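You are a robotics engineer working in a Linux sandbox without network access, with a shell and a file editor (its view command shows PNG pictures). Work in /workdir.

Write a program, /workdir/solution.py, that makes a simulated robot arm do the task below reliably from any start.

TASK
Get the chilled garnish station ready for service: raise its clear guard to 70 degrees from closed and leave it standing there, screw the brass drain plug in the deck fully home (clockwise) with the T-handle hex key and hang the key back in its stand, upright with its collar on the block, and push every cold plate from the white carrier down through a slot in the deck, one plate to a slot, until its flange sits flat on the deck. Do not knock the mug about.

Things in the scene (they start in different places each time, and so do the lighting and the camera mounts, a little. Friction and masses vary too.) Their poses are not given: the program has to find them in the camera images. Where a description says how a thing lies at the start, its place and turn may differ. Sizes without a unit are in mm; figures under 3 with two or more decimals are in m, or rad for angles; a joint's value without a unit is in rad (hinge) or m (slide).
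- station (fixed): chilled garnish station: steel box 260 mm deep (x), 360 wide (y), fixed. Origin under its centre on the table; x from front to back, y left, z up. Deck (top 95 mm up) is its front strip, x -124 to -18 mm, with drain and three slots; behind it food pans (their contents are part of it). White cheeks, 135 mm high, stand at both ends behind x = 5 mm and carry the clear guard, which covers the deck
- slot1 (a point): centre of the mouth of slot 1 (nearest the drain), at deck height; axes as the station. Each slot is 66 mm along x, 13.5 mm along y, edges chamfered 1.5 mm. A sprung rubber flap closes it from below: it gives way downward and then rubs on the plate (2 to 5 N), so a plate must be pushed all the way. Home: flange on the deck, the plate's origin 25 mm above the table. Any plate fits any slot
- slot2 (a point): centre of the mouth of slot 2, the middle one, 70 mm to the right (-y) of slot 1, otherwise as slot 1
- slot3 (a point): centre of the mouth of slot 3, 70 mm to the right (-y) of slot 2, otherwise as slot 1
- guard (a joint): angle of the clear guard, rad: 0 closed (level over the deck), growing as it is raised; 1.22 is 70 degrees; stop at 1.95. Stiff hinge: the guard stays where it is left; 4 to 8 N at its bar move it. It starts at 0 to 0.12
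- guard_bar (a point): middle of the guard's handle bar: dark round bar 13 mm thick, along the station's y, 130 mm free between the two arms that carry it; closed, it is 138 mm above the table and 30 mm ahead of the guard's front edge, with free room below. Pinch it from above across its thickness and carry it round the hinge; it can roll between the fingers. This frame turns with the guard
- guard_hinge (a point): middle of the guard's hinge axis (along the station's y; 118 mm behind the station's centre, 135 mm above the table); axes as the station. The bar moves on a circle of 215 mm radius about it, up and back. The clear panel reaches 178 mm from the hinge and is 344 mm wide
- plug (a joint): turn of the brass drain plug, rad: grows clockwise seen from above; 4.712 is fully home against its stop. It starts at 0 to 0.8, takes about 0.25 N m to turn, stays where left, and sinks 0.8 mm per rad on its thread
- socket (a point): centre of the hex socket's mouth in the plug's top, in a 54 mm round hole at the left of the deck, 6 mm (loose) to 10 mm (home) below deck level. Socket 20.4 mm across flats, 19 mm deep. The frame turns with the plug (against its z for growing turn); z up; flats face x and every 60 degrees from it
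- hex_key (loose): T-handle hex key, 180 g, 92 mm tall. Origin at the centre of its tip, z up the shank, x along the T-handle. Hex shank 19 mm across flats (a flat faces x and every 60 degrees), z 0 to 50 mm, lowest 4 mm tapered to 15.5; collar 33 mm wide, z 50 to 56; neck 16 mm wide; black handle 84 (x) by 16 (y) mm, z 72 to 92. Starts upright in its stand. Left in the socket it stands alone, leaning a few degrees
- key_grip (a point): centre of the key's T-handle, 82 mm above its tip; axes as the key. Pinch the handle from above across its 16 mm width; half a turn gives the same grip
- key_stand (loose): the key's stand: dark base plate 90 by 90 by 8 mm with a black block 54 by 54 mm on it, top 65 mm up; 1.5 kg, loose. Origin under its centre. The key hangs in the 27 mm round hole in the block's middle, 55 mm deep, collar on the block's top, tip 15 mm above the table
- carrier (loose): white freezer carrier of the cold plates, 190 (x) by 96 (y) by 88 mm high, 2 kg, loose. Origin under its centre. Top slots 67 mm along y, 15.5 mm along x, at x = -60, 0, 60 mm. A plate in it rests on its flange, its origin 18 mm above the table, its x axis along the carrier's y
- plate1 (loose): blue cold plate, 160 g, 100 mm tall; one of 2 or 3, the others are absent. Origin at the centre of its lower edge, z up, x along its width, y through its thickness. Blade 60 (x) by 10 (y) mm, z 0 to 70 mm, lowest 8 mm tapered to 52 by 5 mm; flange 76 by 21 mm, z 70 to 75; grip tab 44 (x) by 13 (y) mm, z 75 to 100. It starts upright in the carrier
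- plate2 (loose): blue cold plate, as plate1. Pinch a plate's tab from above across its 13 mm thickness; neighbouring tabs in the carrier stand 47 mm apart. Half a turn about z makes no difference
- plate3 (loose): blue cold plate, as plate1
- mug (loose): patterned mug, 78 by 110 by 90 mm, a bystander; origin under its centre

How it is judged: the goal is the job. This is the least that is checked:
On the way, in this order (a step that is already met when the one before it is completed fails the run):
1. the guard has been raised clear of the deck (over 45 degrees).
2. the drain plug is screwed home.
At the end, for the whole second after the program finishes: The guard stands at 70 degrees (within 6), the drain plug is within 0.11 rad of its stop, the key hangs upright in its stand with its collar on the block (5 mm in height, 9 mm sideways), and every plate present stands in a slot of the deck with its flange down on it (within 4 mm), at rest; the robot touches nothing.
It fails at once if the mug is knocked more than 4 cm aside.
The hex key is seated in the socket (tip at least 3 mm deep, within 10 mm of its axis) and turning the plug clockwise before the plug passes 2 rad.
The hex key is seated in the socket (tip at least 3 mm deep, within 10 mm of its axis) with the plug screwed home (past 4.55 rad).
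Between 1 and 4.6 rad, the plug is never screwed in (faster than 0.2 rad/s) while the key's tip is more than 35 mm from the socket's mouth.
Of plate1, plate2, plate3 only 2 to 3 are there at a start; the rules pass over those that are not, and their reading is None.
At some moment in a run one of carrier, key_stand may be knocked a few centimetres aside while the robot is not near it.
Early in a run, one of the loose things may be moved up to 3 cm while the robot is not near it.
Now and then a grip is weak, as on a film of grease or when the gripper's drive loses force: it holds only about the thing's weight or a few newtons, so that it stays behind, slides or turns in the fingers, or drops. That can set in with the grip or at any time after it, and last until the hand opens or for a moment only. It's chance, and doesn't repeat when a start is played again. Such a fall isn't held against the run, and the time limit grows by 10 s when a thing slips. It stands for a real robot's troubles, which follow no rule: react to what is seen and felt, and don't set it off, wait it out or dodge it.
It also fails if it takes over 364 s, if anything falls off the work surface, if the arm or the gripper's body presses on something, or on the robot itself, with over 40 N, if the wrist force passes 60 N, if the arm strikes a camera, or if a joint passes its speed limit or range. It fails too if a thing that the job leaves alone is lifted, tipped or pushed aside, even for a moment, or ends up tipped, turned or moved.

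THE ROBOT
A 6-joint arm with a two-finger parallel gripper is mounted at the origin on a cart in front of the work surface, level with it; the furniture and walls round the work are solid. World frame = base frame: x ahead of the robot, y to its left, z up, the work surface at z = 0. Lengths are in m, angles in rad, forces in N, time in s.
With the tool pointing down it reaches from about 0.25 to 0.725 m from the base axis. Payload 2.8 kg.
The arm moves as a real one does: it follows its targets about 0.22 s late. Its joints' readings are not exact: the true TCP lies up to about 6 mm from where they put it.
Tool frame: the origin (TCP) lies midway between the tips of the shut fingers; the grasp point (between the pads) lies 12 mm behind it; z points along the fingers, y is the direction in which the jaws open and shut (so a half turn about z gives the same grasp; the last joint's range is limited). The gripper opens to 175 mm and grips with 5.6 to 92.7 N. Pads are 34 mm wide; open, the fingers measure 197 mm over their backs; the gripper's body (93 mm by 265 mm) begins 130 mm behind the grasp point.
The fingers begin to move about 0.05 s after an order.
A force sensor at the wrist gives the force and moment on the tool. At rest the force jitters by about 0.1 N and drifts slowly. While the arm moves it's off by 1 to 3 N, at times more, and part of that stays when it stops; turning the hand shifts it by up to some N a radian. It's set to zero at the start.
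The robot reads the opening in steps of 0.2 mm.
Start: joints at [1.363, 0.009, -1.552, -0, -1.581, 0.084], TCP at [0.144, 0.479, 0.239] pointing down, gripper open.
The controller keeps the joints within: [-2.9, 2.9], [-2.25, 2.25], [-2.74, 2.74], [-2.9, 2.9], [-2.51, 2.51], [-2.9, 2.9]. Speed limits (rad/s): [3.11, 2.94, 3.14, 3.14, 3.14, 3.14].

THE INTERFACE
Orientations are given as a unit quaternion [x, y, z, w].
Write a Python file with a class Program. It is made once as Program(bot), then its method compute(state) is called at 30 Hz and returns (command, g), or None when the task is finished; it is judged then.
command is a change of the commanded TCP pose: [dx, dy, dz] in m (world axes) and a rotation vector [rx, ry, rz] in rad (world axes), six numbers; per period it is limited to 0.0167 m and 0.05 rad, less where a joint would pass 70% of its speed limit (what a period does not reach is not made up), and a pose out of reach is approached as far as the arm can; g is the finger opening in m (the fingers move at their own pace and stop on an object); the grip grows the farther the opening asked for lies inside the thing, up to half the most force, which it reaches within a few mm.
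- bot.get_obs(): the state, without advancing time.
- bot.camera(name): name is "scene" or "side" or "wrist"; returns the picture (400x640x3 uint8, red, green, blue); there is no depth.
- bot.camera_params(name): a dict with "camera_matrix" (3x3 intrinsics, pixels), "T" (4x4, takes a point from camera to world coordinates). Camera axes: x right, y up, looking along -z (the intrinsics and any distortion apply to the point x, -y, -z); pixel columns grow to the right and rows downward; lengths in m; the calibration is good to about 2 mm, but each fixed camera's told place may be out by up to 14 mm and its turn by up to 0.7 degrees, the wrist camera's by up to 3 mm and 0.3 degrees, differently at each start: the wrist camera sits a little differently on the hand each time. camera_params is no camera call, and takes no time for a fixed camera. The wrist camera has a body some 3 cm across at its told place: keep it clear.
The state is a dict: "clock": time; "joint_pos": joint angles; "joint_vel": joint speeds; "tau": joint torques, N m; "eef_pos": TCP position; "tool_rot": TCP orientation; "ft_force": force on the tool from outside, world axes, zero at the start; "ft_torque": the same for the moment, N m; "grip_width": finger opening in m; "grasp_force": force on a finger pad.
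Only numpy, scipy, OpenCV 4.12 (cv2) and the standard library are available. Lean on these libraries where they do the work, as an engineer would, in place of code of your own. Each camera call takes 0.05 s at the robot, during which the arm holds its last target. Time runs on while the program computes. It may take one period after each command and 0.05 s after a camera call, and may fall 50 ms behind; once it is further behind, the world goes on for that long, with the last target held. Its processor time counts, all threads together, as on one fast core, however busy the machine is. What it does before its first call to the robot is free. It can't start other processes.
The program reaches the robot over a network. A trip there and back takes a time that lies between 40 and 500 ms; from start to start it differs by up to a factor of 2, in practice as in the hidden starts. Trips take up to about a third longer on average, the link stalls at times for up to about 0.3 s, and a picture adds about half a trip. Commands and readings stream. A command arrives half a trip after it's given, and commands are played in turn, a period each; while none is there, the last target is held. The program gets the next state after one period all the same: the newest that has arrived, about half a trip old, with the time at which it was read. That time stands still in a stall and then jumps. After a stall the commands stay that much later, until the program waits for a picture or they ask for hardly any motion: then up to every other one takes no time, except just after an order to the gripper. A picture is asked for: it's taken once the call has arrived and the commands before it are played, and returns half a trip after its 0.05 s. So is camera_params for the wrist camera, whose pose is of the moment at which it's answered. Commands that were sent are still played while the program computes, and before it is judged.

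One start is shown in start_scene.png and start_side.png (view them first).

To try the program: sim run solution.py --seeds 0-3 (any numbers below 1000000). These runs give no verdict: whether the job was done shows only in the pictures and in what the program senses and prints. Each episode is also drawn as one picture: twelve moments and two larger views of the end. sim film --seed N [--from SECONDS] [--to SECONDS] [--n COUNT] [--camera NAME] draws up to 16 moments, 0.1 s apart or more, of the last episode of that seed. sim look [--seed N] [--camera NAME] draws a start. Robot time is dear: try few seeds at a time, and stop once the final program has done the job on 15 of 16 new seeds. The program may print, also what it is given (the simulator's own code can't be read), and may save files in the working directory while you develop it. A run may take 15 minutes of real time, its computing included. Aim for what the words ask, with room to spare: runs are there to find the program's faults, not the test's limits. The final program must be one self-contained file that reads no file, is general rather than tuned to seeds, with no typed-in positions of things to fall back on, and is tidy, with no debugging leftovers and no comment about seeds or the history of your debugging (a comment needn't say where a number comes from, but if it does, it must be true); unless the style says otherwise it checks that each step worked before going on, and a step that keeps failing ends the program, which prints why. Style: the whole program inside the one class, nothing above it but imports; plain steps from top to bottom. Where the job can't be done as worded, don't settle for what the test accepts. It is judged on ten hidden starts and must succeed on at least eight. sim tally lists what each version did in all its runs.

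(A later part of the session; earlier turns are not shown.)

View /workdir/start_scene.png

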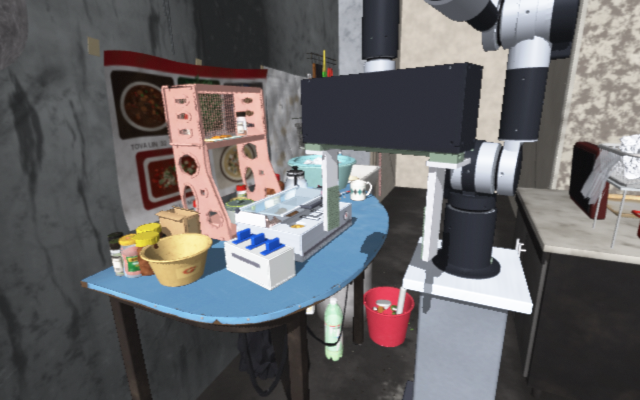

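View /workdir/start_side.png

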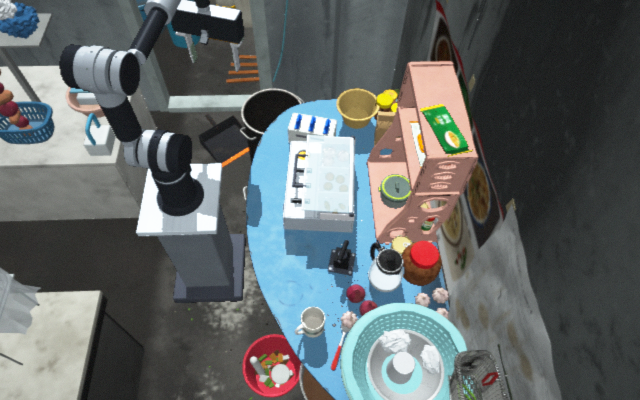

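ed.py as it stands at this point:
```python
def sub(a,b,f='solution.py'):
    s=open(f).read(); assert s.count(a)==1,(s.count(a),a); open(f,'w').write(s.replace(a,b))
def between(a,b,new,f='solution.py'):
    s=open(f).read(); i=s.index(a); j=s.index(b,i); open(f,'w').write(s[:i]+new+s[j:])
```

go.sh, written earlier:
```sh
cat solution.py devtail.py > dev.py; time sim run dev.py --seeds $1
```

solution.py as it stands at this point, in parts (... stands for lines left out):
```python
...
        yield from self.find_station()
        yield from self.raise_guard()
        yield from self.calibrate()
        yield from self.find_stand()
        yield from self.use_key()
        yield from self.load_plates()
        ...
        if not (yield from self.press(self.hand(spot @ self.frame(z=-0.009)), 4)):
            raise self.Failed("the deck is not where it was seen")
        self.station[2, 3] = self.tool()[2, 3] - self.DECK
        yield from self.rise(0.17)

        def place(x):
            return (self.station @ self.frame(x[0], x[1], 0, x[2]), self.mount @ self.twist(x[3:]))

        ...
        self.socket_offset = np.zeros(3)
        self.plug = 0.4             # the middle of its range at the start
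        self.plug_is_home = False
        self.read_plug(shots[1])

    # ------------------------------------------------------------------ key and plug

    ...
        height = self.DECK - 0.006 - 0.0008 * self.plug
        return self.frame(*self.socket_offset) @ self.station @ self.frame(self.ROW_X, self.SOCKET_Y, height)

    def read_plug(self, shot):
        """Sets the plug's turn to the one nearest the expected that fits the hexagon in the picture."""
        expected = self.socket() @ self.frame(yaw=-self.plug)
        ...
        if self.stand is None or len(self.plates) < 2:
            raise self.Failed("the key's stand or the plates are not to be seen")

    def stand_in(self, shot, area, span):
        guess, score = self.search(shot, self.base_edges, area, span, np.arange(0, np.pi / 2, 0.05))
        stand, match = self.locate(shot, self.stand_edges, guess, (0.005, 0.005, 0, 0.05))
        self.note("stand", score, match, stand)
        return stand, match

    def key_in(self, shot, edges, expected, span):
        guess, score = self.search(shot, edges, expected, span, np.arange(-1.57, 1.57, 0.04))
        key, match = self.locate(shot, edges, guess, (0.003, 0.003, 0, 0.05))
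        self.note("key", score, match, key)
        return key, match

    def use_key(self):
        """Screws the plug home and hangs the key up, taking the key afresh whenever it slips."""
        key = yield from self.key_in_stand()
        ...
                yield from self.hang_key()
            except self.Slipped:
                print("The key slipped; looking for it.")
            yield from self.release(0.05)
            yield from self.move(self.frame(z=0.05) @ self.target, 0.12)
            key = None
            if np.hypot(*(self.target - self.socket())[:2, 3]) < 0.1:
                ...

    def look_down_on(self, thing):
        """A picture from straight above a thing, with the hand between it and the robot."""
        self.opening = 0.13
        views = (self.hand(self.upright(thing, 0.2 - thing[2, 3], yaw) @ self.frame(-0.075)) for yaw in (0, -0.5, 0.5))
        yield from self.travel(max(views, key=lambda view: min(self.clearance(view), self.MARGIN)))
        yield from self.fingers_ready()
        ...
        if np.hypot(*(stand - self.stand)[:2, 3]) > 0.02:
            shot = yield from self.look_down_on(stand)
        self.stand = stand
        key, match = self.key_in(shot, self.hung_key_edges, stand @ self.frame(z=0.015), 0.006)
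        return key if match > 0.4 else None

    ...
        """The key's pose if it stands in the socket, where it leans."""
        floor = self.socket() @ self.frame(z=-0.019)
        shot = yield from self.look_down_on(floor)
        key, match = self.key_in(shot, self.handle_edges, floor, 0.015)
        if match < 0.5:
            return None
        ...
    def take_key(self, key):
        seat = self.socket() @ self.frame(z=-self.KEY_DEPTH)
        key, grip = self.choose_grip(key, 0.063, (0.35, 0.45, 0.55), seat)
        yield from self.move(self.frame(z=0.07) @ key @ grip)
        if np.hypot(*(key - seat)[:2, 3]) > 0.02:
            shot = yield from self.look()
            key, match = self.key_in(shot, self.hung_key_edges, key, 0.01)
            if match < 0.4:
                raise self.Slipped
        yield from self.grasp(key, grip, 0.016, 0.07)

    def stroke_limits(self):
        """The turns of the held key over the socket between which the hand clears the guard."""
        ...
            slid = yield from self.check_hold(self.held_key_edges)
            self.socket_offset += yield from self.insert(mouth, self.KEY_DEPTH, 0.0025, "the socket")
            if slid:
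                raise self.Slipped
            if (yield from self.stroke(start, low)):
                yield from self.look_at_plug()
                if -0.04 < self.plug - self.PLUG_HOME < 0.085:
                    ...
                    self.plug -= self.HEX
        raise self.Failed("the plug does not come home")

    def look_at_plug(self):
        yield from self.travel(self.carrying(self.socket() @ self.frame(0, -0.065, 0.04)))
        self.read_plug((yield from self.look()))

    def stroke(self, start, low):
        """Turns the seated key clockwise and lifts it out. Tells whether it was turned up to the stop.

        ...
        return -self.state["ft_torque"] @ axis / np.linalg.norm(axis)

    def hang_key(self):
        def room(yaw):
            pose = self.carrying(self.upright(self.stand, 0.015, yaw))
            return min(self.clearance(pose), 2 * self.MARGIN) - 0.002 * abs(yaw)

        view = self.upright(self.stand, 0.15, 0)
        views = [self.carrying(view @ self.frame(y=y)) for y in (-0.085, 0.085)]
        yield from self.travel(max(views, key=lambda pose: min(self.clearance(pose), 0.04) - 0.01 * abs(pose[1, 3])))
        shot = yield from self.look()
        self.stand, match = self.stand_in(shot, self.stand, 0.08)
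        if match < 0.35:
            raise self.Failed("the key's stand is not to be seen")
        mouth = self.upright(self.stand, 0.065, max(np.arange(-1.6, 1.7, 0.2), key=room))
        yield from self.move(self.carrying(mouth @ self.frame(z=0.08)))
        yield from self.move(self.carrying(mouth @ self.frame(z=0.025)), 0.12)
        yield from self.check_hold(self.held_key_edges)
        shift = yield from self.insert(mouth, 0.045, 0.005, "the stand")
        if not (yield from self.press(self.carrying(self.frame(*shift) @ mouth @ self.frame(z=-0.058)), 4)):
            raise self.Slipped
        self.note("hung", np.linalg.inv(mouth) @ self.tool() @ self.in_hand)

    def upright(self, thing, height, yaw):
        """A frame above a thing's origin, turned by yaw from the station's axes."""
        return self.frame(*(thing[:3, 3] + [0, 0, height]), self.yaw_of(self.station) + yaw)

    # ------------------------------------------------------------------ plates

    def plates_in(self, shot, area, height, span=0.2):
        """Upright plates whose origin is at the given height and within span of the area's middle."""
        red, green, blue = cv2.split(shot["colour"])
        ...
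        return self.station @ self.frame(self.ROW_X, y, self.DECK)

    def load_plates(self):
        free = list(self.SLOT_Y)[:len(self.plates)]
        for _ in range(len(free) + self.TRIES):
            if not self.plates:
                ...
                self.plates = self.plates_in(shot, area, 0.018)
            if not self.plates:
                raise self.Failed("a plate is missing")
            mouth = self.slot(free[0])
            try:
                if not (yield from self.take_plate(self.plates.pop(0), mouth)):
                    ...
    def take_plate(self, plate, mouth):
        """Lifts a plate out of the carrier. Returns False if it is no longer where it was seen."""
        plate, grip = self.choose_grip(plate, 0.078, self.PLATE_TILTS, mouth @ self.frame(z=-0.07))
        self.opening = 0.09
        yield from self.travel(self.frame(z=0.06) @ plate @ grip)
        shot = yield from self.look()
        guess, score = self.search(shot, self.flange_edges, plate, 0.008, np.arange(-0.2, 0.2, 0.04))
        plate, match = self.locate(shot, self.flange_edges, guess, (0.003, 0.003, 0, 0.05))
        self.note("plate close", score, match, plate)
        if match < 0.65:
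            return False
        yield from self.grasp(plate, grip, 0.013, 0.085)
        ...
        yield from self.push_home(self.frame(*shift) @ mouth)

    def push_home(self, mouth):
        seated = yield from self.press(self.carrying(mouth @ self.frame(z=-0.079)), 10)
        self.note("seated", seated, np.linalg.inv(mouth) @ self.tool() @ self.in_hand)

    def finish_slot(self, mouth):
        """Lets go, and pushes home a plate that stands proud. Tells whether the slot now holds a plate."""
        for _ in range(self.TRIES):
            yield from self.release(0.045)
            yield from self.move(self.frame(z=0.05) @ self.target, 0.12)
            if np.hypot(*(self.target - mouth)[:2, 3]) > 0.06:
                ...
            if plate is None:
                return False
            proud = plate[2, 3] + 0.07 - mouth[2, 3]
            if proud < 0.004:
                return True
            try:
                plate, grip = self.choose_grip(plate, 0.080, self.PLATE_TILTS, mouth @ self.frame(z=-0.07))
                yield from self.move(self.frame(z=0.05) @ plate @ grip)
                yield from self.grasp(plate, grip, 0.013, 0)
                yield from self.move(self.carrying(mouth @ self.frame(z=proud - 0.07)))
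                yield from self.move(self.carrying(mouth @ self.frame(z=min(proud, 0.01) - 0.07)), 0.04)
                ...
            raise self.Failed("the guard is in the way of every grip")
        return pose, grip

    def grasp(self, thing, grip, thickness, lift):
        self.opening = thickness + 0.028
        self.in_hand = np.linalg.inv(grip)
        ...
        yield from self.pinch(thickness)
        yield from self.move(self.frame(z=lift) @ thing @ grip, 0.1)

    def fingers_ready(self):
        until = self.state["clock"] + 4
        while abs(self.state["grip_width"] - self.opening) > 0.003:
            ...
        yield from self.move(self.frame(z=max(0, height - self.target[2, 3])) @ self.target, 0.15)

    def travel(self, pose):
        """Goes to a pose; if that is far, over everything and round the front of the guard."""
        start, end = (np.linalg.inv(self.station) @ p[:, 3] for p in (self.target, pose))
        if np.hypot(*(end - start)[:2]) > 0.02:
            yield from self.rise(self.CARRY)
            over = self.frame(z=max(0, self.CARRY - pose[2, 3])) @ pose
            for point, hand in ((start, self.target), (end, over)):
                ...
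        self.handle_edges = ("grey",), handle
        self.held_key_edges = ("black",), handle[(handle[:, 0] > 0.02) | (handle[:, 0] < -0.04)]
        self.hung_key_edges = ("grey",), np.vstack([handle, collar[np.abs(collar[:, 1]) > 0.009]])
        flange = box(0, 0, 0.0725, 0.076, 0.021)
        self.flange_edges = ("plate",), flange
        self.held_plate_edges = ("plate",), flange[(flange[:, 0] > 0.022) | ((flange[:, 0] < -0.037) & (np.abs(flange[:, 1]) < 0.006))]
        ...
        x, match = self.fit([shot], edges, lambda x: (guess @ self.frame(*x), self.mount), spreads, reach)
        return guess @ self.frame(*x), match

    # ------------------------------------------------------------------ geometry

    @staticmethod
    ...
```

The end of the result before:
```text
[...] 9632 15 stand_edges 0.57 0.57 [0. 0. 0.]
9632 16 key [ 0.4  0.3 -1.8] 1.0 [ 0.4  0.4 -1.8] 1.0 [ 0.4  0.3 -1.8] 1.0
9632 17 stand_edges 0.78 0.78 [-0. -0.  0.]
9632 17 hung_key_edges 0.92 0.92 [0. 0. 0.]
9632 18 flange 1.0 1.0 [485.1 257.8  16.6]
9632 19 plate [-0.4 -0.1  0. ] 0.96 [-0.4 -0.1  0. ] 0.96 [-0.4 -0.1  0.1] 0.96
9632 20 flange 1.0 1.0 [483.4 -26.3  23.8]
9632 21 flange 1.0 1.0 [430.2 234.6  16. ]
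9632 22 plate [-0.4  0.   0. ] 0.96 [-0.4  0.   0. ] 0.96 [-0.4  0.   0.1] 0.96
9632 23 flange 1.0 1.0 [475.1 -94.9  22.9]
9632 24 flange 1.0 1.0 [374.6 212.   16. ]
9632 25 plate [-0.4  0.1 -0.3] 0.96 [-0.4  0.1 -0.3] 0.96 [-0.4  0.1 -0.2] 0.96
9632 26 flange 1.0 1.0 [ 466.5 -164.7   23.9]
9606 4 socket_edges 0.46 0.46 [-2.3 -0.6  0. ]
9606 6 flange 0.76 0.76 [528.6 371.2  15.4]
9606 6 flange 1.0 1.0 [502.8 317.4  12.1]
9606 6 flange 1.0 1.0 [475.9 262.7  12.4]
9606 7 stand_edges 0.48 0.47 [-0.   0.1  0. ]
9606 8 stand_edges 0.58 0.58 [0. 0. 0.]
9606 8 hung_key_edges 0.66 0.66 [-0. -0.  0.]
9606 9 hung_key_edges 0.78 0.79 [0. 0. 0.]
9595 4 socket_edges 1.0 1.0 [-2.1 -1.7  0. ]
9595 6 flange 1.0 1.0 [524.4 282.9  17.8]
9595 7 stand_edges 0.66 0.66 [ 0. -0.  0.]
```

```bash
cd /workdir; python3 - <<'E'
from ed import *
sub("flange = box(0, 0, 0.0725,","flange = box(0, 0, 0.073,")
sub("        self.read_plug(shots[1])\n","        self.plug_unsure = not self.read_plug(shots, 0.75)\n")
between("    def read_plug(","    def stand_in(",'''    def read_plug(self, shots, needed):
        """Sets the plug's turn to the one nearest the expected that fits the hexagon, if that is seen well enough."""
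        expected = self.socket() @ self.frame(yaw=-self.plug)
        seen, match = max((self.find(shot, self.socket_edges, expected, 0.003, 0.52) for shot in shots),
                          key=lambda found: found[1])
        self.note("plug", match, np.linalg.inv(expected) @ seen)
        if match >= needed:
            self.plug -= self.yaw_of(np.linalg.inv(expected) @ seen)
            self.note("plug is", self.plug)
        return match >= needed

    def survey(self, spot):
        """Looks down from high up on the table round a spot."""
        self.opening = 0.175
        yield from self.rise(self.CARRY)
        return (yield from self.look(self.hand(self.frame(spot[0, 3] - 0.03, spot[1, 3], 0.36), 0.2)))

    def find_loose_things(self):
        """Finds the carrier's plates on one side of the station and the key's stand on the other."""
        self.plates, self.stand = [], None
        for side in (1, -1):
            area = self.station @ self.frame(-0.05, side * 0.33)
            shot = yield from self.survey(area)
            plates = self.plates_in(shot, area)
            if plates:
                self.plates = plates
                self.carrier = self.middle_of(plates)
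                if len(plates) < 3 and np.hypot(*(self.carrier - area)[:2, 3]) > 0.06:
                    yield from self.find_plates()
            else:
                stand, match = self.stand_in(shot, area, 0.19)
                self.stand = stand if match > 0.35 else self.stand
        if self.stand is None or not self.plates:
            raise self.Failed("the key's stand or the plates are not to be seen")

''')
sub("yield from self.find_stand()","yield from self.find_loose_things()")
sub("guess, score = self.search(shot, self.base_edges, area, span, np.arange(0, np.pi / 2, 0.05))","guess, score = self.search(shot, self.base_edges, area, span, np.arange(-0.8, 0.8, 0.05))")
between("    def key_in(self","    def use_key","")
sub("self.key_in(shot, self.hung_key_edges, stand @ self.frame(z=0.015), 0.006)","self.find(shot, self.hung_key_edges, stand @ self.frame(z=0.015), 0.006, 1.58)")
sub("self.key_in(shot, self.handle_edges, floor, 0.015)","self.find(shot, self.handle_edges, floor, 0.015, 1.58)")
sub("self.key_in(shot, self.hung_key_edges, key, 0.01)","self.find(shot, self.hung_key_edges, key, 0.01, 0.2)")
sub('''    # ------------------------------------------------------------------ geometry''','''    def find(self, shot, edges, expected, span, turn):
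        """The pose of an outline within a span and a turn of the expected, and the share of it that matches."""
        guess, score = self.search(shot, edges, expected, span, np.arange(-turn, turn + 0.01, 0.04))
        pose, match = self.locate(shot, edges, guess, (0.003, 0.003, 0, 0.05))
        self.note("find", len(edges[1]), score, match, pose)
        return pose, match

    # ------------------------------------------------------------------ geometry''')
sub('''        guess, score = self.search(shot, self.flange_edges, plate, 0.008, np.arange(-0.2, 0.2, 0.04))
        plate, match = self.locate(shot, self.flange_edges, guess, (0.003, 0.003, 0, 0.05))
        self.note("plate close", score, match, plate)
''','''        plate, match = self.find(shot, self.flange_edges, plate, 0.008, 0.2)
''')
between("    def plates_in(","    def slot(",'''    def blue_patches(self, shot):
        """Pixel centres of the patches that have the plates' colour."""
        red, green, blue = cv2.split(shot["colour"])
        mask = ((green < 0.6 * blue) & (red < 0.5 * blue) & (blue > 35)).astype(np.uint8)
        _, _, stats, centres = cv2.connectedComponentsWithStats(mask)
        return centres[1:][stats[1:, cv2.CC_STAT_AREA] > 300]

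    def plates_in(self, shot, area):
        """The plates that stand in the carrier, somewhere round a spot on the table beside the station."""
        plates = []
        for centre in self.blue_patches(shot):
            near = self.frame(*self.ground(shot, centre, area[2, 3] + 0.1), area[2, 3] + 0.018)
            if np.hypot(*(near - area)[:2, 3]) < 0.25 and self.gap_to_station(near) > 0:
                plate, match = self.find(shot, self.flange_edges, near, 0.012, 1.58)
                if match > 0.45:
                    plates.append(plate)
        return plates

    def middle_of(self, plates):
        return self.frame(*np.mean(plates, axis=0)[:2, 3], self.station[2, 3])

    def find_plates(self):
        self.plates = self.plates_in((yield from self.survey(self.carrier)), self.carrier)
        if self.plates:
            self.carrier = self.middle_of(self.plates)

''')
between("        free = list(self.SLOT_Y)","            mouth = self.slot(free[0])",'''        free, count = list(self.SLOT_Y), len(self.plates)
        for _ in range(len(free) + self.TRIES):
            if not self.plates:
                yield from self.find_plates()
                count = max(count, len(self.plates) + len(self.SLOT_Y) - len(free))
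            if not self.plates:
                if len(self.SLOT_Y) - len(free) == count:
                    return
                raise self.Failed("a plate is missing")
''')
between("    def look_at_plug(self):","    def stroke(self",'''    def look_at_plug(self):
        """Holds the key aside to read the plug's turn; a shadow may call for more than one view."""
        shots = []
        for x, y, needed in ((0, -0.065, 0.75), (-0.03, 0.055, 0.75), (-0.04, -0.13, 0.5)):
            yield from self.move(self.frame(z=max(0, 0.19 - self.target[2, 3])) @ self.target, 0.15)
            yield from self.travel(self.carrying(self.socket() @ self.frame(x, y, 0.04)), self.LOW)
            shots.append((yield from self.look()))
            if self.read_plug(shots, needed):
                self.plug_unsure = False
                return
        raise self.Failed("the socket is not to be seen")

''')
sub('''            yield from self.move(self.frame(z=max(0, 0.19 - self.target[2, 3])) @ self.target, 0.15)
            yield from self.travel(self.carrying(self.socket() @ self.frame(x, y, 0.04)), self.LOW)
''','''            yield from self.travel(self.carrying(self.socket() @ self.frame(x, y, 0.035)))
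''')
sub('''        if np.hypot(*(end - start)[:2]) > 0.02:
''','''        over_deck = all(x < -0.03 and abs(y) < 0.175 for x, y, _, _ in (start, end))
        if np.hypot(*(end - start)[:2]) > 0.02 and not over_deck:
''')
sub('''"""Goes to a pose; if that is far, over everything and round the front of the guard."""''','''"""Goes to a pose; away from the deck, over everything and round the front of the guard."""''')
sub('''            if slid:
                raise self.Slipped
''','''            if slid:
                yield from self.feel_depth()
''')
sub('''    def look_at_plug(self):''','''    def feel_depth(self):
        """After the key has slid in the fingers, finds its place in them from the socket's floor."""
        seat = self.tool() @ self.in_hand
        yield from self.press(self.frame(z=-0.015) @ self.target, 4)
        self.in_hand = self.in_hand @ self.frame(z=self.socket()[2, 3] - 0.019 - (self.tool() @ self.in_hand)[2, 3])
        if self.in_hand[2, 3] > 0.073:
            raise self.Slipped
        yield from self.move(self.carrying(seat))

    def look_at_plug(self):''')
between("        def room(yaw):","        mouth = self.upright(self.stand, 0.065",'''        def room(yaw):
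            key = self.upright(self.stand, 0.015, yaw)
            widest = ((0.044, 0.008), (0.02, 0.025))      # the handle's and the fingers' corners
            gap = min(self.gap_to_station(key @ self.frame(i * x, j * y))
                      for x, y in widest for i in (-1, 1) for j in (-1, 1))
            return min(self.clearance(self.carrying(key)), 2 * self.MARGIN, 4 * gap) - 0.002 * abs(yaw)

        inward = -np.sign((np.linalg.inv(self.station) @ self.stand)[1, 3])
        for side in (inward, inward, -inward):
            view = self.carrying(self.upright(self.stand, 0.15, 0) @ self.frame(-0.04, side * 0.085))
            back = min(0, -0.03 - (np.linalg.inv(self.station) @ view)[0, 3])
            yield from self.travel(self.frame(*self.station[:3, 0] * back) @ view)
            stand, match = self.stand_in((yield from self.look()), self.stand, 0.08)
            self.stand = stand if match > 0.35 else self.stand
            if match > 0.55:
                break
        if match < 0.35:
            raise self.Failed("the key's stand is not to be seen")
''')
sub("        yield from self.move(self.carrying(mouth @ self.frame(z=0.08)))\n","""        above = self.carrying(mouth @ self.frame(z=0.1))
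        yield from self.move(self.frame(*self.station[:3, 1] * (self.station[:3, 1] @ (above - self.target)[:3, 3])) @ self.target)
        yield from self.move(above)
""")
sub("self.frame(z=-0.058)), 4)","self.frame(z=-0.06)), 4)")
sub("mouth @ self.frame(z=-0.079)), 10)","mouth @ self.frame(z=-0.092)), 10)")
sub("if proud < 0.004:","if proud < 0.003:")
sub("    def upright(",'''    def gap_to_station(self, pose):
        """Level distance from a pose's origin to the station's box; negative inside it."""
        return np.max(np.abs((np.linalg.inv(self.station) @ pose)[:2, 3]) - [0.13, 0.18])

    def upright(''')
between("    def grasp(self","    def fingers_ready",'''    def grasp(self, thing, grip, thickness, lift, room=0.006):
        """From above a thing: narrows the fingers to leave room on each side, goes down, pinches and lifts."""
        self.opening = thickness + 2 * room
        self.in_hand = np.linalg.inv(grip)
        yield from self.move(self.frame(z=self.target[2, 3] - (thing @ grip)[2, 3]) @ thing @ grip)
        yield from self.fingers_ready()
        yield from self.move(thing @ grip, 0.08)
        yield from self.settle()
        yield from self.pinch(thickness)
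        yield from self.move(thing @ self.frame(z=lift) @ grip, 0.1)

''')
sub("self.grasp(plate, grip, 0.013, 0)","self.grasp(plate, grip, 0.013, 0, 0.015)")
sub("yield from self.release(0.05)\n            yield from self.move(self.frame(z=0.05) @ self.target, 0.12)","yield from self.release(0.028)\n            yield from self.move(self.frame(z=0.07) @ self.target, 0.12)")
sub("yield from self.release(0.045)","yield from self.release(0.028)")
sub("self.frame(z=0.07) @ key @ grip","self.frame(z=0.08) @ key @ grip")
sub("self.grasp(key, grip, 0.016, 0.07)","self.grasp(key, grip, 0.016, 0.06)")
sub('''        self.opening = 0.13
        views =''','''        yield from self.rise(0.17)
        self.opening = 0.13
        views =''')
sub("self.opening = 0.09\n","self.opening = 0.08\n")
E
bash go.sh 3-10 > o1.txt; grep -v -E "hold 1.000|inserted|stroke|grip " o1.txt
```

```text
seed 3: ran (211.84 s, 2.11 s of it while the program computed)
  peaks (forces smoothed over 0.04 s; joint_speed as a share of its limit): {'wrist_N': 27.35, 'joint_speed': 0.56}
  printed:
    log d/r_9606.pkl trip 0.338
    4.7 #0 station 0.619 0.766 [523.1 -64.1 -1.5 yaw 1.7 tilt 0.0]
    6.9 #1 guard 0.080 -0.003 0.607 0.756 [523.8 -63.2 -1.4 yaw 1.6 tilt 0.0]
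    20.6 #2 guard 1.225 -0.000 0.662 0.781 [522.9 -64.2 -1.7 yaw 1.7 tilt 0.0]
    36.3 #5 calibration [-0.0008  0.0015 -0.001   0.0006  0.002  -0.0007  0.      0.0045 -0.0032] 0.934 [522.9 -61.7 -2.8 yaw 1.5 tilt 0.0]
    36.3 #5 find 24 0.869 0.917 [447.9 48.1 85.9 yaw -5.7 tilt 0.0]
    36.3 #5 find 24 0.368 0.458 [448.3 49.3 85.9 yaw -52.5 tilt 0.0]
    36.3 #5 find 24 0.616 0.458 [448.5 48.4 85.9 yaw -5.3 tilt 0.0]
    36.3 #5 plug 0.917 [0.0 -0.2 0.0 yaw 15.7 tilt 0.0]
    36.3 #5 plug is 0.126
    40.0 #6 find 90 0.805 0.767 [528.4 371.3 15.2 yaw -25.5 tilt 0.0]
    40.0 #6 find 90 0.780 1.000 [502.6 317.0 15.2 yaw -25.6 tilt 0.0]
    40.0 #6 find 90 0.770 1.000 [475.8 262.7 15.2 yaw -25.6 tilt 0.0]
    44.3 #7 stand 0.510 0.482 [531.6 -272.5 -2.8 yaw -14.8 tilt 0.0]
    46.8 #8 stand 0.503 0.599 [532.2 -273.1 -2.8 yaw -14.8 tilt 0.0]
    46.8 #8 find 122 0.670 0.689 [531.8 -273.6 12.2 yaw 5.1 tilt 0.0]
    49.1 #9 find 122 0.715 0.787 [532.0 -273.5 12.2 yaw 5.4 tilt 0.0]
    53.1 #9 limits -0.800 0.810
    114.2 #15 find 24 0.813 0.917 [447.8 48.2 82.4 yaw 91.5 tilt 0.0]
    114.2 #15 plug 0.917 [-0.4 0.0 0.0 yaw -0.1 tilt 0.0]
    114.2 #15 plug is 4.714
    116.8 #16 stand 0.500 0.614 [531.1 -272.3 -2.8 yaw -14.1 tilt 0.0]
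    127.6 #17 hung [1.8 -1.0 -49.7 yaw -0.0 tilt 0.3]
    131.8 #18 stand 0.491 0.614 [532.2 -273.2 -2.8 yaw -14.6 tilt 0.0]
    131.8 #18 find 122 0.715 0.689 [532.5 -273.3 12.2 yaw 1.1 tilt 0.0]
    137.7 #19 find 90 0.828 1.000 [529.2 370.3 15.2 yaw -25.5 tilt 0.0]
    145.8 #20 hold 0.964 [-0.1 -0.6 -0.7 yaw -0.1 tilt 0.0]
    154.3 #20 seated True [0.4 0.1 -68.9 yaw -0.0 tilt 0.1]
    157.6 #21 in slot 0.848 1.000 [-0.0 -1.7 -68.4 yaw -0.2 tilt 0.0]
    161.8 #22 find 90 0.839 1.000 [503.2 316.1 15.2 yaw -25.5 tilt 0.0]
    169.9 #23 hold 0.964 [0.3 -0.7 0.5 yaw -0.1 tilt 0.0]
    178.6 #23 seated True [0.5 0.0 -69.2 yaw -0.0 tilt 0.1]
    182.1 #24 in slot 0.849 1.000 [-0.0 -1.3 -68.4 yaw -0.1 tilt 0.0]
    186.3 #25 find 90 0.839 1.000 [476.4 261.7 15.2 yaw -25.5 tilt 0.0]
    194.3 #26 hold 0.964 [0.1 -0.5 -2.0 yaw -0.0 tilt 0.0]
    202.5 #26 seated True [1.8 -0.5 -67.2 yaw -0.0 tilt 0.2]
    205.8 #27 in slot 0.845 1.000 [1.0 -1.1 -69.6 yaw -0.3 tilt 0.0]
    210.3 #28 guard 1.225 -0.001 0.674 0.781 [521.9 -62.7 -0.3 yaw 1.6 tilt 0.0]
    The station is ready.
    cpu 7.4
seed 4: ran (46.28 s, 1.52 s of it while the program computed)
  peaks (forces smoothed over 0.04 s; joint_speed as a share of its limit): {'wrist_N': 22.0, 'joint_speed': 0.42}
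  printed:
    log d/r_9595.pkl trip 0.208
    4.3 #0 station 0.778 0.809 [606.3 -39.1 -6.2 yaw -6.8 tilt 0.0]
    6.3 #1 guard 0.115 0.003 0.642 0.769 [606.4 -38.3 -5.0 yaw -6.6 tilt 0.0]
    19.1 #2 guard 1.215 -0.001 0.717 0.787 [606.0 -39.9 -6.0 yaw -6.9 tilt 0.0]
    32.8 #5 calibration [-0.0005  0.0002 -0.0082  0.0015  0.0012  0.0026 -0.0016  0.0081 -0.0053] 0.940 [605.9 -38.0 -3.2 yaw -7.1 tilt 0.0]
    32.8 #5 find 24 0.880 0.958 [548.0 81.6 85.5 yaw -19.0 tilt 0.0]
    32.8 #5 find 24 0.881 1.000 [548.4 82.0 85.5 yaw -18.6 tilt 0.0]
    32.8 #5 find 24 0.849 0.958 [548.5 82.2 85.5 yaw -18.6 tilt 0.0]
    32.8 #5 plug 1.000 [0.1 0.0 0.0 yaw 11.4 tilt 0.0]
    32.8 #5 plug is 0.201
    36.4 #6 find 90 0.842 1.000 [523.6 283.1 14.8 yaw -56.6 tilt 0.0]
    36.4 #6 find 90 0.599 0.622 [423.0 216.8 14.8 yaw -56.6 tilt 0.0]
    38.5 #7 find 90 0.837 1.000 [523.7 282.5 14.8 yaw -56.4 tilt 0.0]
    38.5 #7 find 90 0.826 1.000 [423.2 216.7 14.8 yaw -56.2 tilt 0.0]
    42.3 #8 stand 0.754 0.676 [626.7 -325.2 -3.2 yaw 6.1 tilt 0.0]
    44.6 #9 stand 0.782 0.904 [628.8 -326.7 -3.2 yaw 6.2 tilt 0.0]
    44.6 #9 find 122 0.786 0.803 [629.5 -327.3 11.8 yaw -31.9 tilt 0.0]
    Stopped: the guard is in the way of every grip
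    cpu 4.0
seed 5: ran (208.33 s, 1.94 s of it while the program computed)
  peaks (forces smoothed over 0.04 s; joint_speed as a share of its limit): {'wrist_N': 25.62, 'joint_speed': 0.53}
  printed:
    log d/r_9620.pkl trip 0.288
    4.3 #0 station 0.769 0.823 [528.8 -40.4 -3.6 yaw -3.3 tilt 0.0]
    6.3 #1 guard 0.045 -0.001 0.662 0.838 [529.1 -40.1 -4.3 yaw -3.4 tilt 0.0]
    19.6 #2 guard 1.215 -0.002 0.721 0.781 [528.7 -40.7 -4.3 yaw -3.6 tilt 0.0]
    33.8 #5 calibration [-0.002  -0.001  -0.0031  0.0002  0.0001  0.0013 -0.0028  0.0067 -0.0018] 0.934 [527.0 -40.9 -2.8 yaw -3.6 tilt 0.0]
    33.8 #5 find 24 0.872 0.875 [462.2 75.1 85.9 yaw -9.1 tilt 0.0]
    33.8 #5 find 24 0.877 1.000 [462.3 75.5 85.9 yaw -12.8 tilt 0.0]
    33.8 #5 find 24 0.857 0.958 [462.5 75.6 85.9 yaw -12.7 tilt 0.0]
    33.8 #5 plug 1.000 [0.1 0.2 0.0 yaw 13.7 tilt 0.0]
    33.8 #5 plug is 0.160
    37.2 #6 stand 0.761 0.787 [435.2 283.2 -2.8 yaw 5.8 tilt 0.0]
    41.1 #7 find 90 0.836 1.000 [520.5 -333.9 15.2 yaw -17.8 tilt 0.0]
    41.1 #7 find 90 0.813 1.000 [502.1 -389.7 15.2 yaw -17.8 tilt 0.0]
    41.1 #7 find 90 0.830 1.000 [484.3 -446.3 15.2 yaw -17.7 tilt 0.0]
    45.7 #8 stand 0.719 0.743 [435.8 281.3 -2.8 yaw 5.5 tilt 0.0]
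    45.7 #8 find 122 0.824 0.877 [436.2 281.4 12.2 yaw 29.6 tilt 0.0]
    47.9 #9 find 122 0.818 0.828 [436.1 281.3 12.2 yaw 29.7 tilt 0.0]
    51.8 #9 limits -0.800 0.780
    109.6 #15 find 24 0.893 1.000 [461.7 75.5 82.4 yaw 84.4 tilt 0.0]
    109.6 #15 plug 1.000 [-0.1 0.1 0.0 yaw -2.0 tilt 0.0]
    109.6 #15 plug is 4.746
    112.2 #16 stand 0.466 0.614 [451.9 244.5 -2.8 yaw 5.7 tilt 0.0]
    121.8 #17 hung [1.5 0.8 -49.3 yaw 0.0 tilt 0.2]
    125.7 #18 stand 0.719 0.732 [452.4 244.4 -2.8 yaw 5.6 tilt 0.0]
    125.7 #18 find 122 0.786 0.910 [453.2 245.1 12.2 yaw -3.7 tilt 0.0]
    131.1 #19 find 90 0.862 1.000 [521.4 -334.5 15.2 yaw -17.7 tilt 0.0]
    146.6 #20 seated True [2.4 -0.2 -68.7 yaw 0.0 tilt 0.3]
    149.9 #21 in slot 0.870 1.000 [1.6 -1.8 -68.0 yaw 0.0 tilt 0.0]
    154.0 #22 find 90 0.855 1.000 [503.4 -390.9 15.2 yaw -17.9 tilt 0.0]
    161.2 #23 hold 0.964 [0.2 -0.6 -0.3 yaw -0.0 tilt 0.0]
    169.1 #23 seated True [0.3 0.3 -68.6 yaw -0.0 tilt 0.1]
    172.0 #24 in slot 0.867 1.000 [-0.0 -1.3 -66.9 yaw -0.3 tilt 0.0]
    176.8 #24 seated True [0.3 -1.2 -66.7 yaw -0.1 tilt 0.1]
    179.8 #25 in slot 0.868 1.000 [0.0 -1.3 -67.1 yaw -0.3 tilt 0.0]
    183.9 #26 find 90 0.859 1.000 [485.9 -447.6 15.2 yaw -17.9 tilt 0.0]
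    191.1 #27 hold 0.964 [0.3 -0.6 0.1 yaw 0.0 tilt 0.0]
    199.3 #27 seated True [0.5 -0.0 -68.7 yaw 0.0 tilt 0.1]
    202.7 #28 in slot 0.874 1.000 [0.1 -0.9 -69.0 yaw -0.1 tilt 0.0]
    206.9 #29 guard 1.210 0.001 0.754 0.850 [526.2 -42.1 1.2 yaw -3.7 tilt 0.0]
    The station is ready.
    cpu 7.3
seed 6: ran (200.12 s, 1.78 s of it while the program computed)
  peaks (forces smoothed over 0.04 s; joint_speed as a share of its limit): {'wrist_N': 27.03, 'joint_speed': 0.56}
  printed:
    log d/r_9584.pkl trip 0.283
    4.6 #0 station 0.706 0.823 [547.6 -36.6 -0.1 yaw 6.7 tilt 0.0]
    6.7 #1 guard 0.070 -0.002 0.670 0.800 [548.0 -35.4 -0.5 yaw 6.7 tilt 0.0]
    20.1 #2 guard 1.200 0.001 0.707 0.800 [547.6 -37.0 -1.4 yaw 6.6 tilt 0.0]
    35.5 #5 calibration [-0.0016  0.0016 -0.0032  0.      0.0032 -0.0014 -0.0019  0.0056 -0.0027] 0.962 [546.2 -34.0 -2.9 yaw 6.5 tilt 0.0]
    35.5 #5 find 24 0.892 0.958 [462.0 68.7 85.8 yaw -10.3 tilt 0.0]
    35.5 #5 find 24 0.889 1.000 [461.9 69.2 85.8 yaw -13.9 tilt 0.0]
    35.5 #5 find 24 0.870 0.958 [462.2 69.3 85.8 yaw -14.0 tilt 0.0]
    35.5 #5 plug 1.000 [-0.1 -0.0 0.0 yaw 2.5 tilt 0.0]
    35.5 #5 plug is 0.356
    39.3 #6 find 90 0.807 0.756 [569.3 401.6 15.1 yaw -40.7 tilt 0.0]
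    39.3 #6 find 90 0.853 1.000 [531.6 356.0 15.1 yaw -40.5 tilt 0.0]
    39.3 #6 find 90 0.833 1.000 [492.9 309.5 15.1 yaw -40.7 tilt 0.0]
    43.5 #7 stand 0.790 0.743 [603.3 -281.0 -2.9 yaw 15.9 tilt 0.0]
    45.9 #8 stand 0.785 0.831 [604.8 -281.9 -2.9 yaw 16.0 tilt 0.0]
    45.9 #8 find 122 0.827 0.828 [605.7 -282.4 12.1 yaw 72.2 tilt 0.0]
    48.8 #9 find 122 0.819 0.885 [606.1 -282.5 12.1 yaw 72.2 tilt 0.0]
    52.7 #9 limits -0.800 0.750
    102.1 #14 find 24 0.920 1.000 [461.6 68.8 82.3 yaw 96.4 tilt 0.0]
    102.1 #14 plug 1.000 [-0.3 0.0 0.0 yaw -0.1 tilt 0.0]
    102.1 #14 plug is 4.713
    104.8 #15 stand 0.809 0.735 [603.4 -281.1 -2.9 yaw 16.1 tilt 0.0]
    115.0 #16 hung [1.8 -1.0 -49.9 yaw -0.0 tilt 0.3]
    119.0 #17 stand 0.726 0.824 [604.8 -282.1 -2.9 yaw 15.9 tilt 0.0]
    119.0 #17 find 122 0.859 0.877 [605.1 -281.8 12.1 yaw 6.2 tilt 0.0]
    125.2 #18 find 90 0.876 1.000 [570.6 400.7 15.1 yaw -40.7 tilt 0.0]
    133.4 #19 hold 0.964 [0.2 -0.8 -4.2 yaw -0.1 tilt 0.0]
    141.4 #19 seated True [0.7 0.2 -68.2 yaw -0.0 tilt 0.1]
    144.7 #20 in slot 0.877 1.000 [0.2 -1.7 -68.2 yaw -0.1 tilt 0.0]
    149.4 #21 find 90 0.878 1.000 [532.6 354.7 15.1 yaw -40.7 tilt 0.0]
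    165.9 #22 seated True [0.4 -0.0 -69.1 yaw -0.0 tilt 0.1]
    169.3 #23 in slot 0.884 1.000 [-0.3 -1.3 -68.4 yaw -0.1 tilt 0.0]
    174.0 #24 find 90 0.881 1.000 [493.8 308.4 15.1 yaw -40.7 tilt 0.0]
    190.8 #25 seated True [0.4 -0.1 -69.5 yaw -0.0 tilt 0.1]
    194.1 #26 in slot 0.883 1.000 [-0.5 -1.2 -68.3 yaw -0.2 tilt 0.0]
    198.6 #27 guard 1.200 -0.002 0.721 0.825 [545.5 -35.7 0.5 yaw 6.5 tilt 0.0]
    The station is ready.
    cpu 6.7
seed 7: ran (223.68 s, 2.15 s of it while the program computed)
  peaks (forces smoothed over 0.04 s; joint_speed as a share of its limit): {'wrist_N': 24.7, 'joint_speed': 0.49}
  printed:
    log d/r_9577.pkl trip 0.275
    4.4 #0 station 0.522 0.678 [509.0 65.8 -2.0 yaw -4.2 tilt 0.0]
    6.5 #1 guard 0.050 -0.001 0.532 0.725 [509.1 66.7 -1.5 yaw -4.1 tilt 0.0]
    19.9 #2 guard 1.220 0.001 0.674 0.750 [509.0 64.7 -3.4 yaw -4.4 tilt 0.0]
    34.7 #5 calibration [ 0.      0.0014 -0.0074  0.0028  0.0028 -0.     -0.0012  0.0103 -0.0039] 0.944 [509.2 68.1 -2.7 yaw -4.6 tilt 0.0]
    34.7 #5 find 24 0.897 0.958 [445.9 185.2 86.0 yaw -13.6 tilt 0.0]
    34.7 #5 find 24 0.884 1.000 [446.4 185.5 86.0 yaw -13.8 tilt 0.0]
    34.7 #5 find 24 0.870 1.000 [446.5 185.7 86.0 yaw -13.7 tilt 0.0]
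    34.7 #5 plug 1.000 [0.0 0.0 0.0 yaw 13.7 tilt 0.0]
    34.7 #5 plug is 0.161
    38.2 #6 find 90 0.844 1.000 [530.5 384.7 15.3 yaw -68.7 tilt 0.0]
    38.2 #6 find 90 0.863 1.000 [474.7 362.8 15.3 yaw -68.7 tilt 0.0]
    38.2 #6 find 90 0.873 1.000 [419.2 340.9 15.3 yaw -68.7 tilt 0.0]
    42.6 #7 stand 0.781 0.647 [590.9 -335.8 -2.7 yaw -6.6 tilt 0.0]
    45.1 #8 stand 0.713 0.772 [593.2 -338.3 -2.7 yaw -6.6 tilt 0.0]
    45.1 #8 find 122 0.848 0.844 [594.4 -338.9 12.3 yaw -97.1 tilt 0.0]
    48.5 #9 find 122 0.850 0.869 [594.5 -339.5 12.3 yaw -96.9 tilt 0.0]
    52.2 #9 limits -0.800 0.810
    111.6 #15 find 24 0.891 1.000 [446.1 185.3 82.5 yaw 87.6 tilt 0.0]
    111.6 #15 plug 1.000 [-0.3 -0.2 0.0 yaw 2.2 tilt 0.0]
    111.6 #15 plug is 4.674
    115.3 #16 stand 0.657 0.636 [591.2 -336.1 -2.7 yaw -6.4 tilt 0.0]
    125.5 #17 hung [1.6 -0.4 -50.0 yaw -0.0 tilt 0.2]
    129.3 #18 stand 0.685 0.779 [592.1 -337.5 -2.7 yaw -6.6 tilt 0.0]
    129.3 #18 find 122 0.814 0.811 [592.4 -336.7 12.3 yaw -4.5 tilt 0.0]
    136.3 #19 find 90 0.872 1.000 [531.6 383.6 15.3 yaw 111.4 tilt 0.0]
    145.1 #20 hold 0.964 [0.2 -0.9 -0.1 yaw -0.1 tilt 0.0]
    153.0 #20 seated True [0.8 0.0 -68.6 yaw -0.0 tilt 0.1]
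    156.2 #21 in slot 0.877 1.000 [0.3 -1.5 -68.4 yaw -0.2 tilt 0.0]
    161.0 #22 find 90 0.874 1.000 [475.7 361.6 15.3 yaw 111.4 tilt 0.0]
    169.4 #23 hold 0.964 [0.2 -0.8 -0.3 yaw -0.1 tilt 0.0]
    177.6 #23 seated True [0.9 -0.3 -68.8 yaw -0.0 tilt 0.1]
    180.8 #24 in slot 0.883 1.000 [0.3 -1.2 -68.4 yaw 0.1 tilt 0.0]
    185.8 #25 find 90 0.881 1.000 [420.0 339.5 15.3 yaw 111.4 tilt 0.0]
    A plate slipped; looking for it.
    194.0 #26 find 90 0.870 1.000 [418.3 340.1 15.3 yaw -68.5 tilt 0.0]
    198.5 #27 find 90 0.878 1.000 [419.2 338.7 15.3 yaw 111.5 tilt 0.0]
    206.8 #28 hold 0.964 [0.4 -0.8 -0.2 yaw -0.1 tilt 0.0]
    214.9 #28 seated True [0.5 0.2 -69.1 yaw -0.0 tilt 0.1]
    217.9 #29 in slot 0.881 1.000 [0.1 -0.8 -68.8 yaw -0.1 tilt 0.0]
    222.2 #30 guard 1.225 -0.000 0.719 0.800 [507.0 66.2 -0.2 yaw -4.8 tilt 0.0]
    The station is ready.
    cpu 7.9
seed 8: ran (173.85 s, 1.59 s of it while the program computed)
  peaks (forces smoothed over 0.04 s; joint_speed as a share of its limit): {'wrist_N': 26.29, 'joint_speed': 0.56}
  printed:
    log d/r_9621.pkl trip 0.221
    4.4 #0 station 0.725 0.798 [570.2 -56.8 -1.6 yaw 5.2 tilt 0.0]
    6.3 #1 guard 0.060 -0.003 0.645 0.819 [570.3 -55.9 -2.3 yaw 5.2 tilt 0.0]
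    19.5 #2 guard 1.215 -0.001 0.767 0.825 [570.5 -56.8 -2.4 yaw 5.0 tilt 0.0]
    34.0 #5 calibration [-0.0009  0.0024 -0.002   0.0019  0.0035  0.0001 -0.0028  0.0077 -0.0003] 0.952 [569.2 -53.6 -3.0 yaw 5.1 tilt 0.0]
    34.0 #5 find 24 0.878 0.875 [487.7 51.2 85.7 yaw -5.7 tilt 0.0]
    34.0 #5 find 24 0.883 1.000 [487.5 51.6 85.7 yaw -13.1 tilt 0.0]
    34.0 #5 find 24 0.867 1.000 [487.8 51.8 85.7 yaw -13.2 tilt 0.0]
    34.0 #5 plug 1.000 [-0.0 -0.1 0.0 yaw 4.8 tilt 0.0]
    34.0 #5 plug is 0.316
    37.3 #6 stand 0.786 0.654 [620.5 268.7 -3.0 yaw 21.6 tilt 0.0]
    41.3 #7 find 90 0.854 1.000 [533.0 -390.8 15.0 yaw 86.5 tilt 0.0]
    41.3 #7 find 90 0.865 1.000 [472.4 -386.7 15.0 yaw 86.5 tilt 0.0]
    46.1 #8 stand 0.732 0.772 [622.5 268.1 -3.0 yaw 21.6 tilt 0.0]
    46.1 #8 find 122 0.813 0.795 [623.4 271.1 12.0 yaw -49.4 tilt 0.0]
    49.0 #9 find 122 0.815 0.893 [623.9 271.6 12.0 yaw -49.4 tilt 0.0]
    52.8 #9 limits -0.800 0.780
    100.7 #14 find 24 0.895 1.000 [487.4 51.5 82.2 yaw 97.0 tilt 0.0]
    100.7 #14 plug 1.000 [-0.4 0.2 0.0 yaw 2.0 tilt 0.0]
    100.7 #14 plug is 4.678
    103.4 #15 stand 0.654 0.621 [620.8 267.4 -3.0 yaw 21.6 tilt 0.0]
    113.0 #16 hung [1.4 0.8 -49.8 yaw 0.0 tilt 0.2]
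    117.4 #17 stand 0.781 0.798 [622.4 268.0 -3.0 yaw 21.5 tilt 0.0]
    117.4 #17 find 122 0.757 0.893 [622.3 267.4 12.0 yaw -18.2 tilt 0.0]
    123.6 #18 find 90 0.853 1.000 [534.1 -391.9 15.0 yaw -93.7 tilt 0.0]
    131.9 #19 hold 0.964 [0.1 -0.8 -0.2 yaw -0.1 tilt 0.0]
    139.5 #19 seated True [0.3 0.1 -69.0 yaw -0.0 tilt 0.1]
    142.5 #20 in slot 0.879 1.000 [-0.3 -1.8 -67.9 yaw -0.4 tilt 0.0]
    147.3 #21 find 90 0.855 1.000 [473.5 -387.7 15.0 yaw -93.6 tilt 0.0]
    155.4 #22 hold 0.964 [0.1 -0.8 -0.1 yaw -0.1 tilt 0.0]
    162.9 #22 seated True [0.3 -0.0 -69.2 yaw -0.0 tilt 0.1]
    165.9 #23 in slot 0.878 1.000 [-0.2 -1.4 -68.2 yaw -0.2 tilt 0.0]
    172.3 #25 guard 1.225 -0.002 0.702 0.781 [568.0 -55.1 -3.0 yaw 4.9 tilt 0.0]
    The station is ready.
    cpu 7.2
seed 9: ran (201.53 s, 1.91 s of it while the program computed)
  peaks (forces smoothed over 0.04 s; joint_speed as a share of its limit): {'wrist_N': 22.08, 'joint_speed': 0.53}
  printed:
    log d/r_9626.pkl trip 0.217
    4.1 #0 station 0.659 0.718 [574.1 34.3 -1.9 yaw 5.1 tilt 0.0]
    6.0 #1 guard 0.020 0.003 0.670 0.738 [574.1 34.7 -2.0 yaw 5.1 tilt 0.0]
    19.1 #2 guard 1.215 0.001 0.681 0.794 [574.0 34.0 -2.5 yaw 4.9 tilt 0.0]
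    33.3 #5 calibration [-0.0024 -0.0001 -0.0063  0.      0.0028 -0.0003 -0.0051  0.0079 -0.0033] 0.965 [571.7 34.4 -3.0 yaw 4.8 tilt 0.0]
    33.3 #5 find 24 0.868 1.000 [490.4 139.9 85.7 yaw 0.5 tilt 0.0]
    33.3 #5 find 24 0.842 1.000 [490.6 140.2 85.7 yaw 0.3 tilt 0.0]
    33.3 #5 find 24 0.803 0.917 [490.7 140.4 85.7 yaw 0.7 tilt 0.0]
    33.3 #5 plug 1.000 [-0.1 -0.2 0.0 yaw 18.6 tilt 0.0]
    33.3 #5 plug is 0.075
    36.7 #6 stand 0.715 0.783 [537.5 301.1 -3.0 yaw -27.7 tilt 0.0]
    40.5 #7 find 90 0.825 1.000 [525.9 -343.6 15.0 yaw 13.6 tilt 0.0]
    40.5 #7 find 90 0.820 1.000 [513.1 -285.4 15.0 yaw 13.6 tilt 0.0]
    40.5 #7 find 90 0.845 1.000 [497.4 -227.2 15.0 yaw 13.7 tilt 0.0]
    44.8 #8 stand 0.690 0.721 [502.9 328.7 -3.0 yaw -27.7 tilt 0.0]
    46.9 #9 find 122 0.740 0.730 [501.8 330.8 12.0 yaw 40.7 tilt 0.0]
    49.2 #10 find 122 0.748 0.713 [501.7 331.0 12.0 yaw 40.8 tilt 0.0]
    52.9 #10 limits -0.800 0.780
    107.8 #16 find 24 0.874 1.000 [490.1 140.1 82.2 yaw 94.8 tilt 0.0]
    107.8 #16 plug 1.000 [0.4 0.3 0.0 yaw 0.0 tilt 0.0]
    107.8 #16 plug is 4.712
    110.5 #17 stand 0.580 0.684 [501.7 329.4 -3.0 yaw -27.7 tilt 0.0]
    112.9 #18 hold 0.969 [0.1 -0.5 0.2 yaw -0.0 tilt 0.0]
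    119.5 #18 hung [1.7 0.7 -49.4 yaw 0.0 tilt 0.2]
    123.3 #19 stand 0.712 0.772 [501.9 328.7 -3.0 yaw -27.6 tilt 0.0]
    123.3 #19 find 122 0.771 0.885 [502.9 330.0 12.0 yaw 4.7 tilt 0.0]
    128.6 #20 find 90 0.835 1.000 [527.0 -344.7 15.0 yaw 13.7 tilt 0.0]
    143.4 #21 seated True [0.7 -0.1 -68.9 yaw 0.0 tilt 0.1]
    146.3 #22 in slot 0.838 1.000 [0.3 -1.8 -69.0 yaw -0.1 tilt 0.0]
    150.0 #23 find 90 0.835 1.000 [514.0 -286.5 15.0 yaw 13.6 tilt 0.0]
    163.9 #24 seated True [0.8 0.1 -66.8 yaw 0.0 tilt 0.1]
    166.9 #25 in slot 0.833 1.000 [-0.1 -1.5 -69.5 yaw -0.2 tilt 0.0]
    170.2 #26 find 90 0.848 1.000 [498.3 -228.6 15.0 yaw 13.7 tilt 0.0]
    A plate slipped; looking for it.
    176.9 #27 find 90 0.838 1.000 [496.5 -226.7 15.0 yaw 13.4 tilt 0.0]
    179.4 #28 find 90 0.843 1.000 [497.3 -227.9 15.0 yaw 13.5 tilt 0.0]
    192.9 #29 seated True [0.6 -0.1 -69.4 yaw 0.0 tilt 0.1]
    195.9 #30 in slot 0.839 1.000 [-0.0 -1.2 -70.5 yaw 0.1 tilt 0.0]
    200.1 #31 guard 1.215 -0.001 0.686 0.812 [571.2 33.4 0.7 yaw 4.9 tilt 0.0]
    The station is ready.
    cpu 8.7
seed 10: ran (215.67 s, 1.76 s of it while the program computed)
  peaks (forces smoothed over 0.04 s; joint_speed as a share of its limit): {'wrist_N': 27.66, 'joint_speed': 0.52}
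  printed:
    log d/r_9599.pkl trip 0.325
    4.7 #0 station 0.754 0.843 [604.7 -65.1 -4.9 yaw -5.5 tilt 0.0]
    7.0 #1 guard 0.030 -0.006 0.614 0.800 [604.7 -64.5 -5.2 yaw -5.5 tilt 0.0]
    21.1 #2 guard 1.215 0.001 0.734 0.800 [604.1 -65.4 -4.1 yaw -5.7 tilt 0.0]
    36.2 #5 calibration [ 0.0016  0.0026 -0.0061  0.0033  0.0038  0.0025 -0.0027  0.0065 -0.0037] 0.938 [606.6 -62.1 -3.2 yaw -5.9 tilt 0.0]
    36.2 #5 find 24 0.739 0.917 [546.2 56.3 85.5 yaw -12.7 tilt 0.0]
    36.2 #5 find 24 0.738 0.792 [546.4 57.1 85.5 yaw -13.0 tilt 0.0]
    36.2 #5 find 24 0.680 0.875 [546.9 57.1 85.5 yaw -12.7 tilt 0.0]
    36.2 #5 plug 0.917 [-0.0 -0.5 0.0 yaw 16.1 tilt 0.0]
    36.2 #5 plug is 0.119
    39.9 #6 find 90 0.829 1.000 [468.0 198.3 14.8 yaw 15.6 tilt 0.0]
    39.9 #6 find 90 0.844 1.000 [451.7 256.3 14.8 yaw 15.3 tilt 0.0]
    39.9 #6 find 90 0.864 1.000 [435.0 314.4 14.8 yaw 14.9 tilt 0.0]
    44.3 #7 stand 0.729 0.702 [434.3 -410.1 -3.2 yaw -35.2 tilt 0.0]
    46.8 #8 stand 0.770 0.835 [435.0 -411.5 -3.2 yaw -35.3 tilt 0.0]
    46.8 #8 find 122 0.773 0.828 [435.5 -412.5 11.8 yaw -83.0 tilt 0.0]
    50.2 #9 find 122 0.815 0.811 [435.7 -412.8 11.8 yaw -82.9 tilt 0.0]
    54.4 #9 limits -0.800 0.780
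    116.9 #15 find 24 0.817 1.000 [545.8 56.7 82.0 yaw 82.0 tilt 0.0]
    116.9 #15 plug 1.000 [0.1 0.5 0.0 yaw -2.1 tilt 0.0]
    116.9 #15 plug is 4.749
    120.5 #16 stand 0.773 0.776 [434.3 -410.0 -3.2 yaw -35.3 tilt 0.0]
    130.9 #17 hung [1.5 -0.9 -50.0 yaw -0.0 tilt 0.2]
    135.4 #18 stand 0.733 0.794 [434.9 -411.4 -3.2 yaw -35.4 tilt 0.0]
    135.4 #18 find 122 0.734 0.795 [435.3 -411.1 11.8 yaw -6.3 tilt 0.0]
    140.7 #19 find 90 0.863 1.000 [468.6 196.6 14.8 yaw 15.6 tilt 0.0]
    148.0 #20 hold 0.964 [0.3 -1.0 1.1 yaw -0.1 tilt 0.0]
    157.0 #20 seated True [0.4 0.2 -69.9 yaw -0.0 tilt 0.1]
    160.6 #21 in slot 0.872 0.956 [0.1 -1.6 -68.0 yaw -0.4 tilt 0.0]
    164.6 #22 find 90 0.865 1.000 [452.5 254.6 14.8 yaw 15.2 tilt 0.0]
    172.1 #23 hold 0.964 [0.3 -1.1 1.2 yaw -0.0 tilt 0.0]
    181.0 #23 seated True [0.3 0.2 -69.8 yaw -0.0 tilt 0.1]
    184.5 #24 in slot 0.876 1.000 [-0.1 -1.0 -67.0 yaw -0.2 tilt 0.0]
    188.7 #25 find 90 0.855 1.000 [436.4 312.3 14.8 yaw 15.2 tilt 0.0]
    197.0 #26 hold 0.964 [0.2 -1.1 1.4 yaw -0.0 tilt 0.0]
    206.0 #26 seated True [0.3 0.0 -69.9 yaw -0.0 tilt 0.1]
    209.7 #27 in slot 0.873 1.000 [-0.1 -1.0 -67.4 yaw -0.0 tilt 0.0]
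    214.1 #28 guard 1.215 -0.001 0.780 0.856 [605.2 -63.3 1.0 yaw -5.9 tilt 0.0]
    The station is ready.
    cpu 8.8
seed 3 drawn, picture: /workdir/pics/film_20_3.png
seed 4 drawn, picture: /workdir/pics/film_20_4.png
seed 5 drawn, picture: /workdir/pics/film_20_5.png
seed 6 drawn, picture: /workdir/pics/film_20_6.png
seed 7 drawn, picture: /workdir/pics/film_20_7.png
seed 8 drawn, picture: /workdir/pics/film_20_8.png
seed 9 drawn, picture: /workdir/pics/film_20_9.png
seed 10 drawn, picture: /workdir/pics/film_20_10.png
8 run

real	16m49.459s
user	0m0.067s
sys	0m0.015s
```

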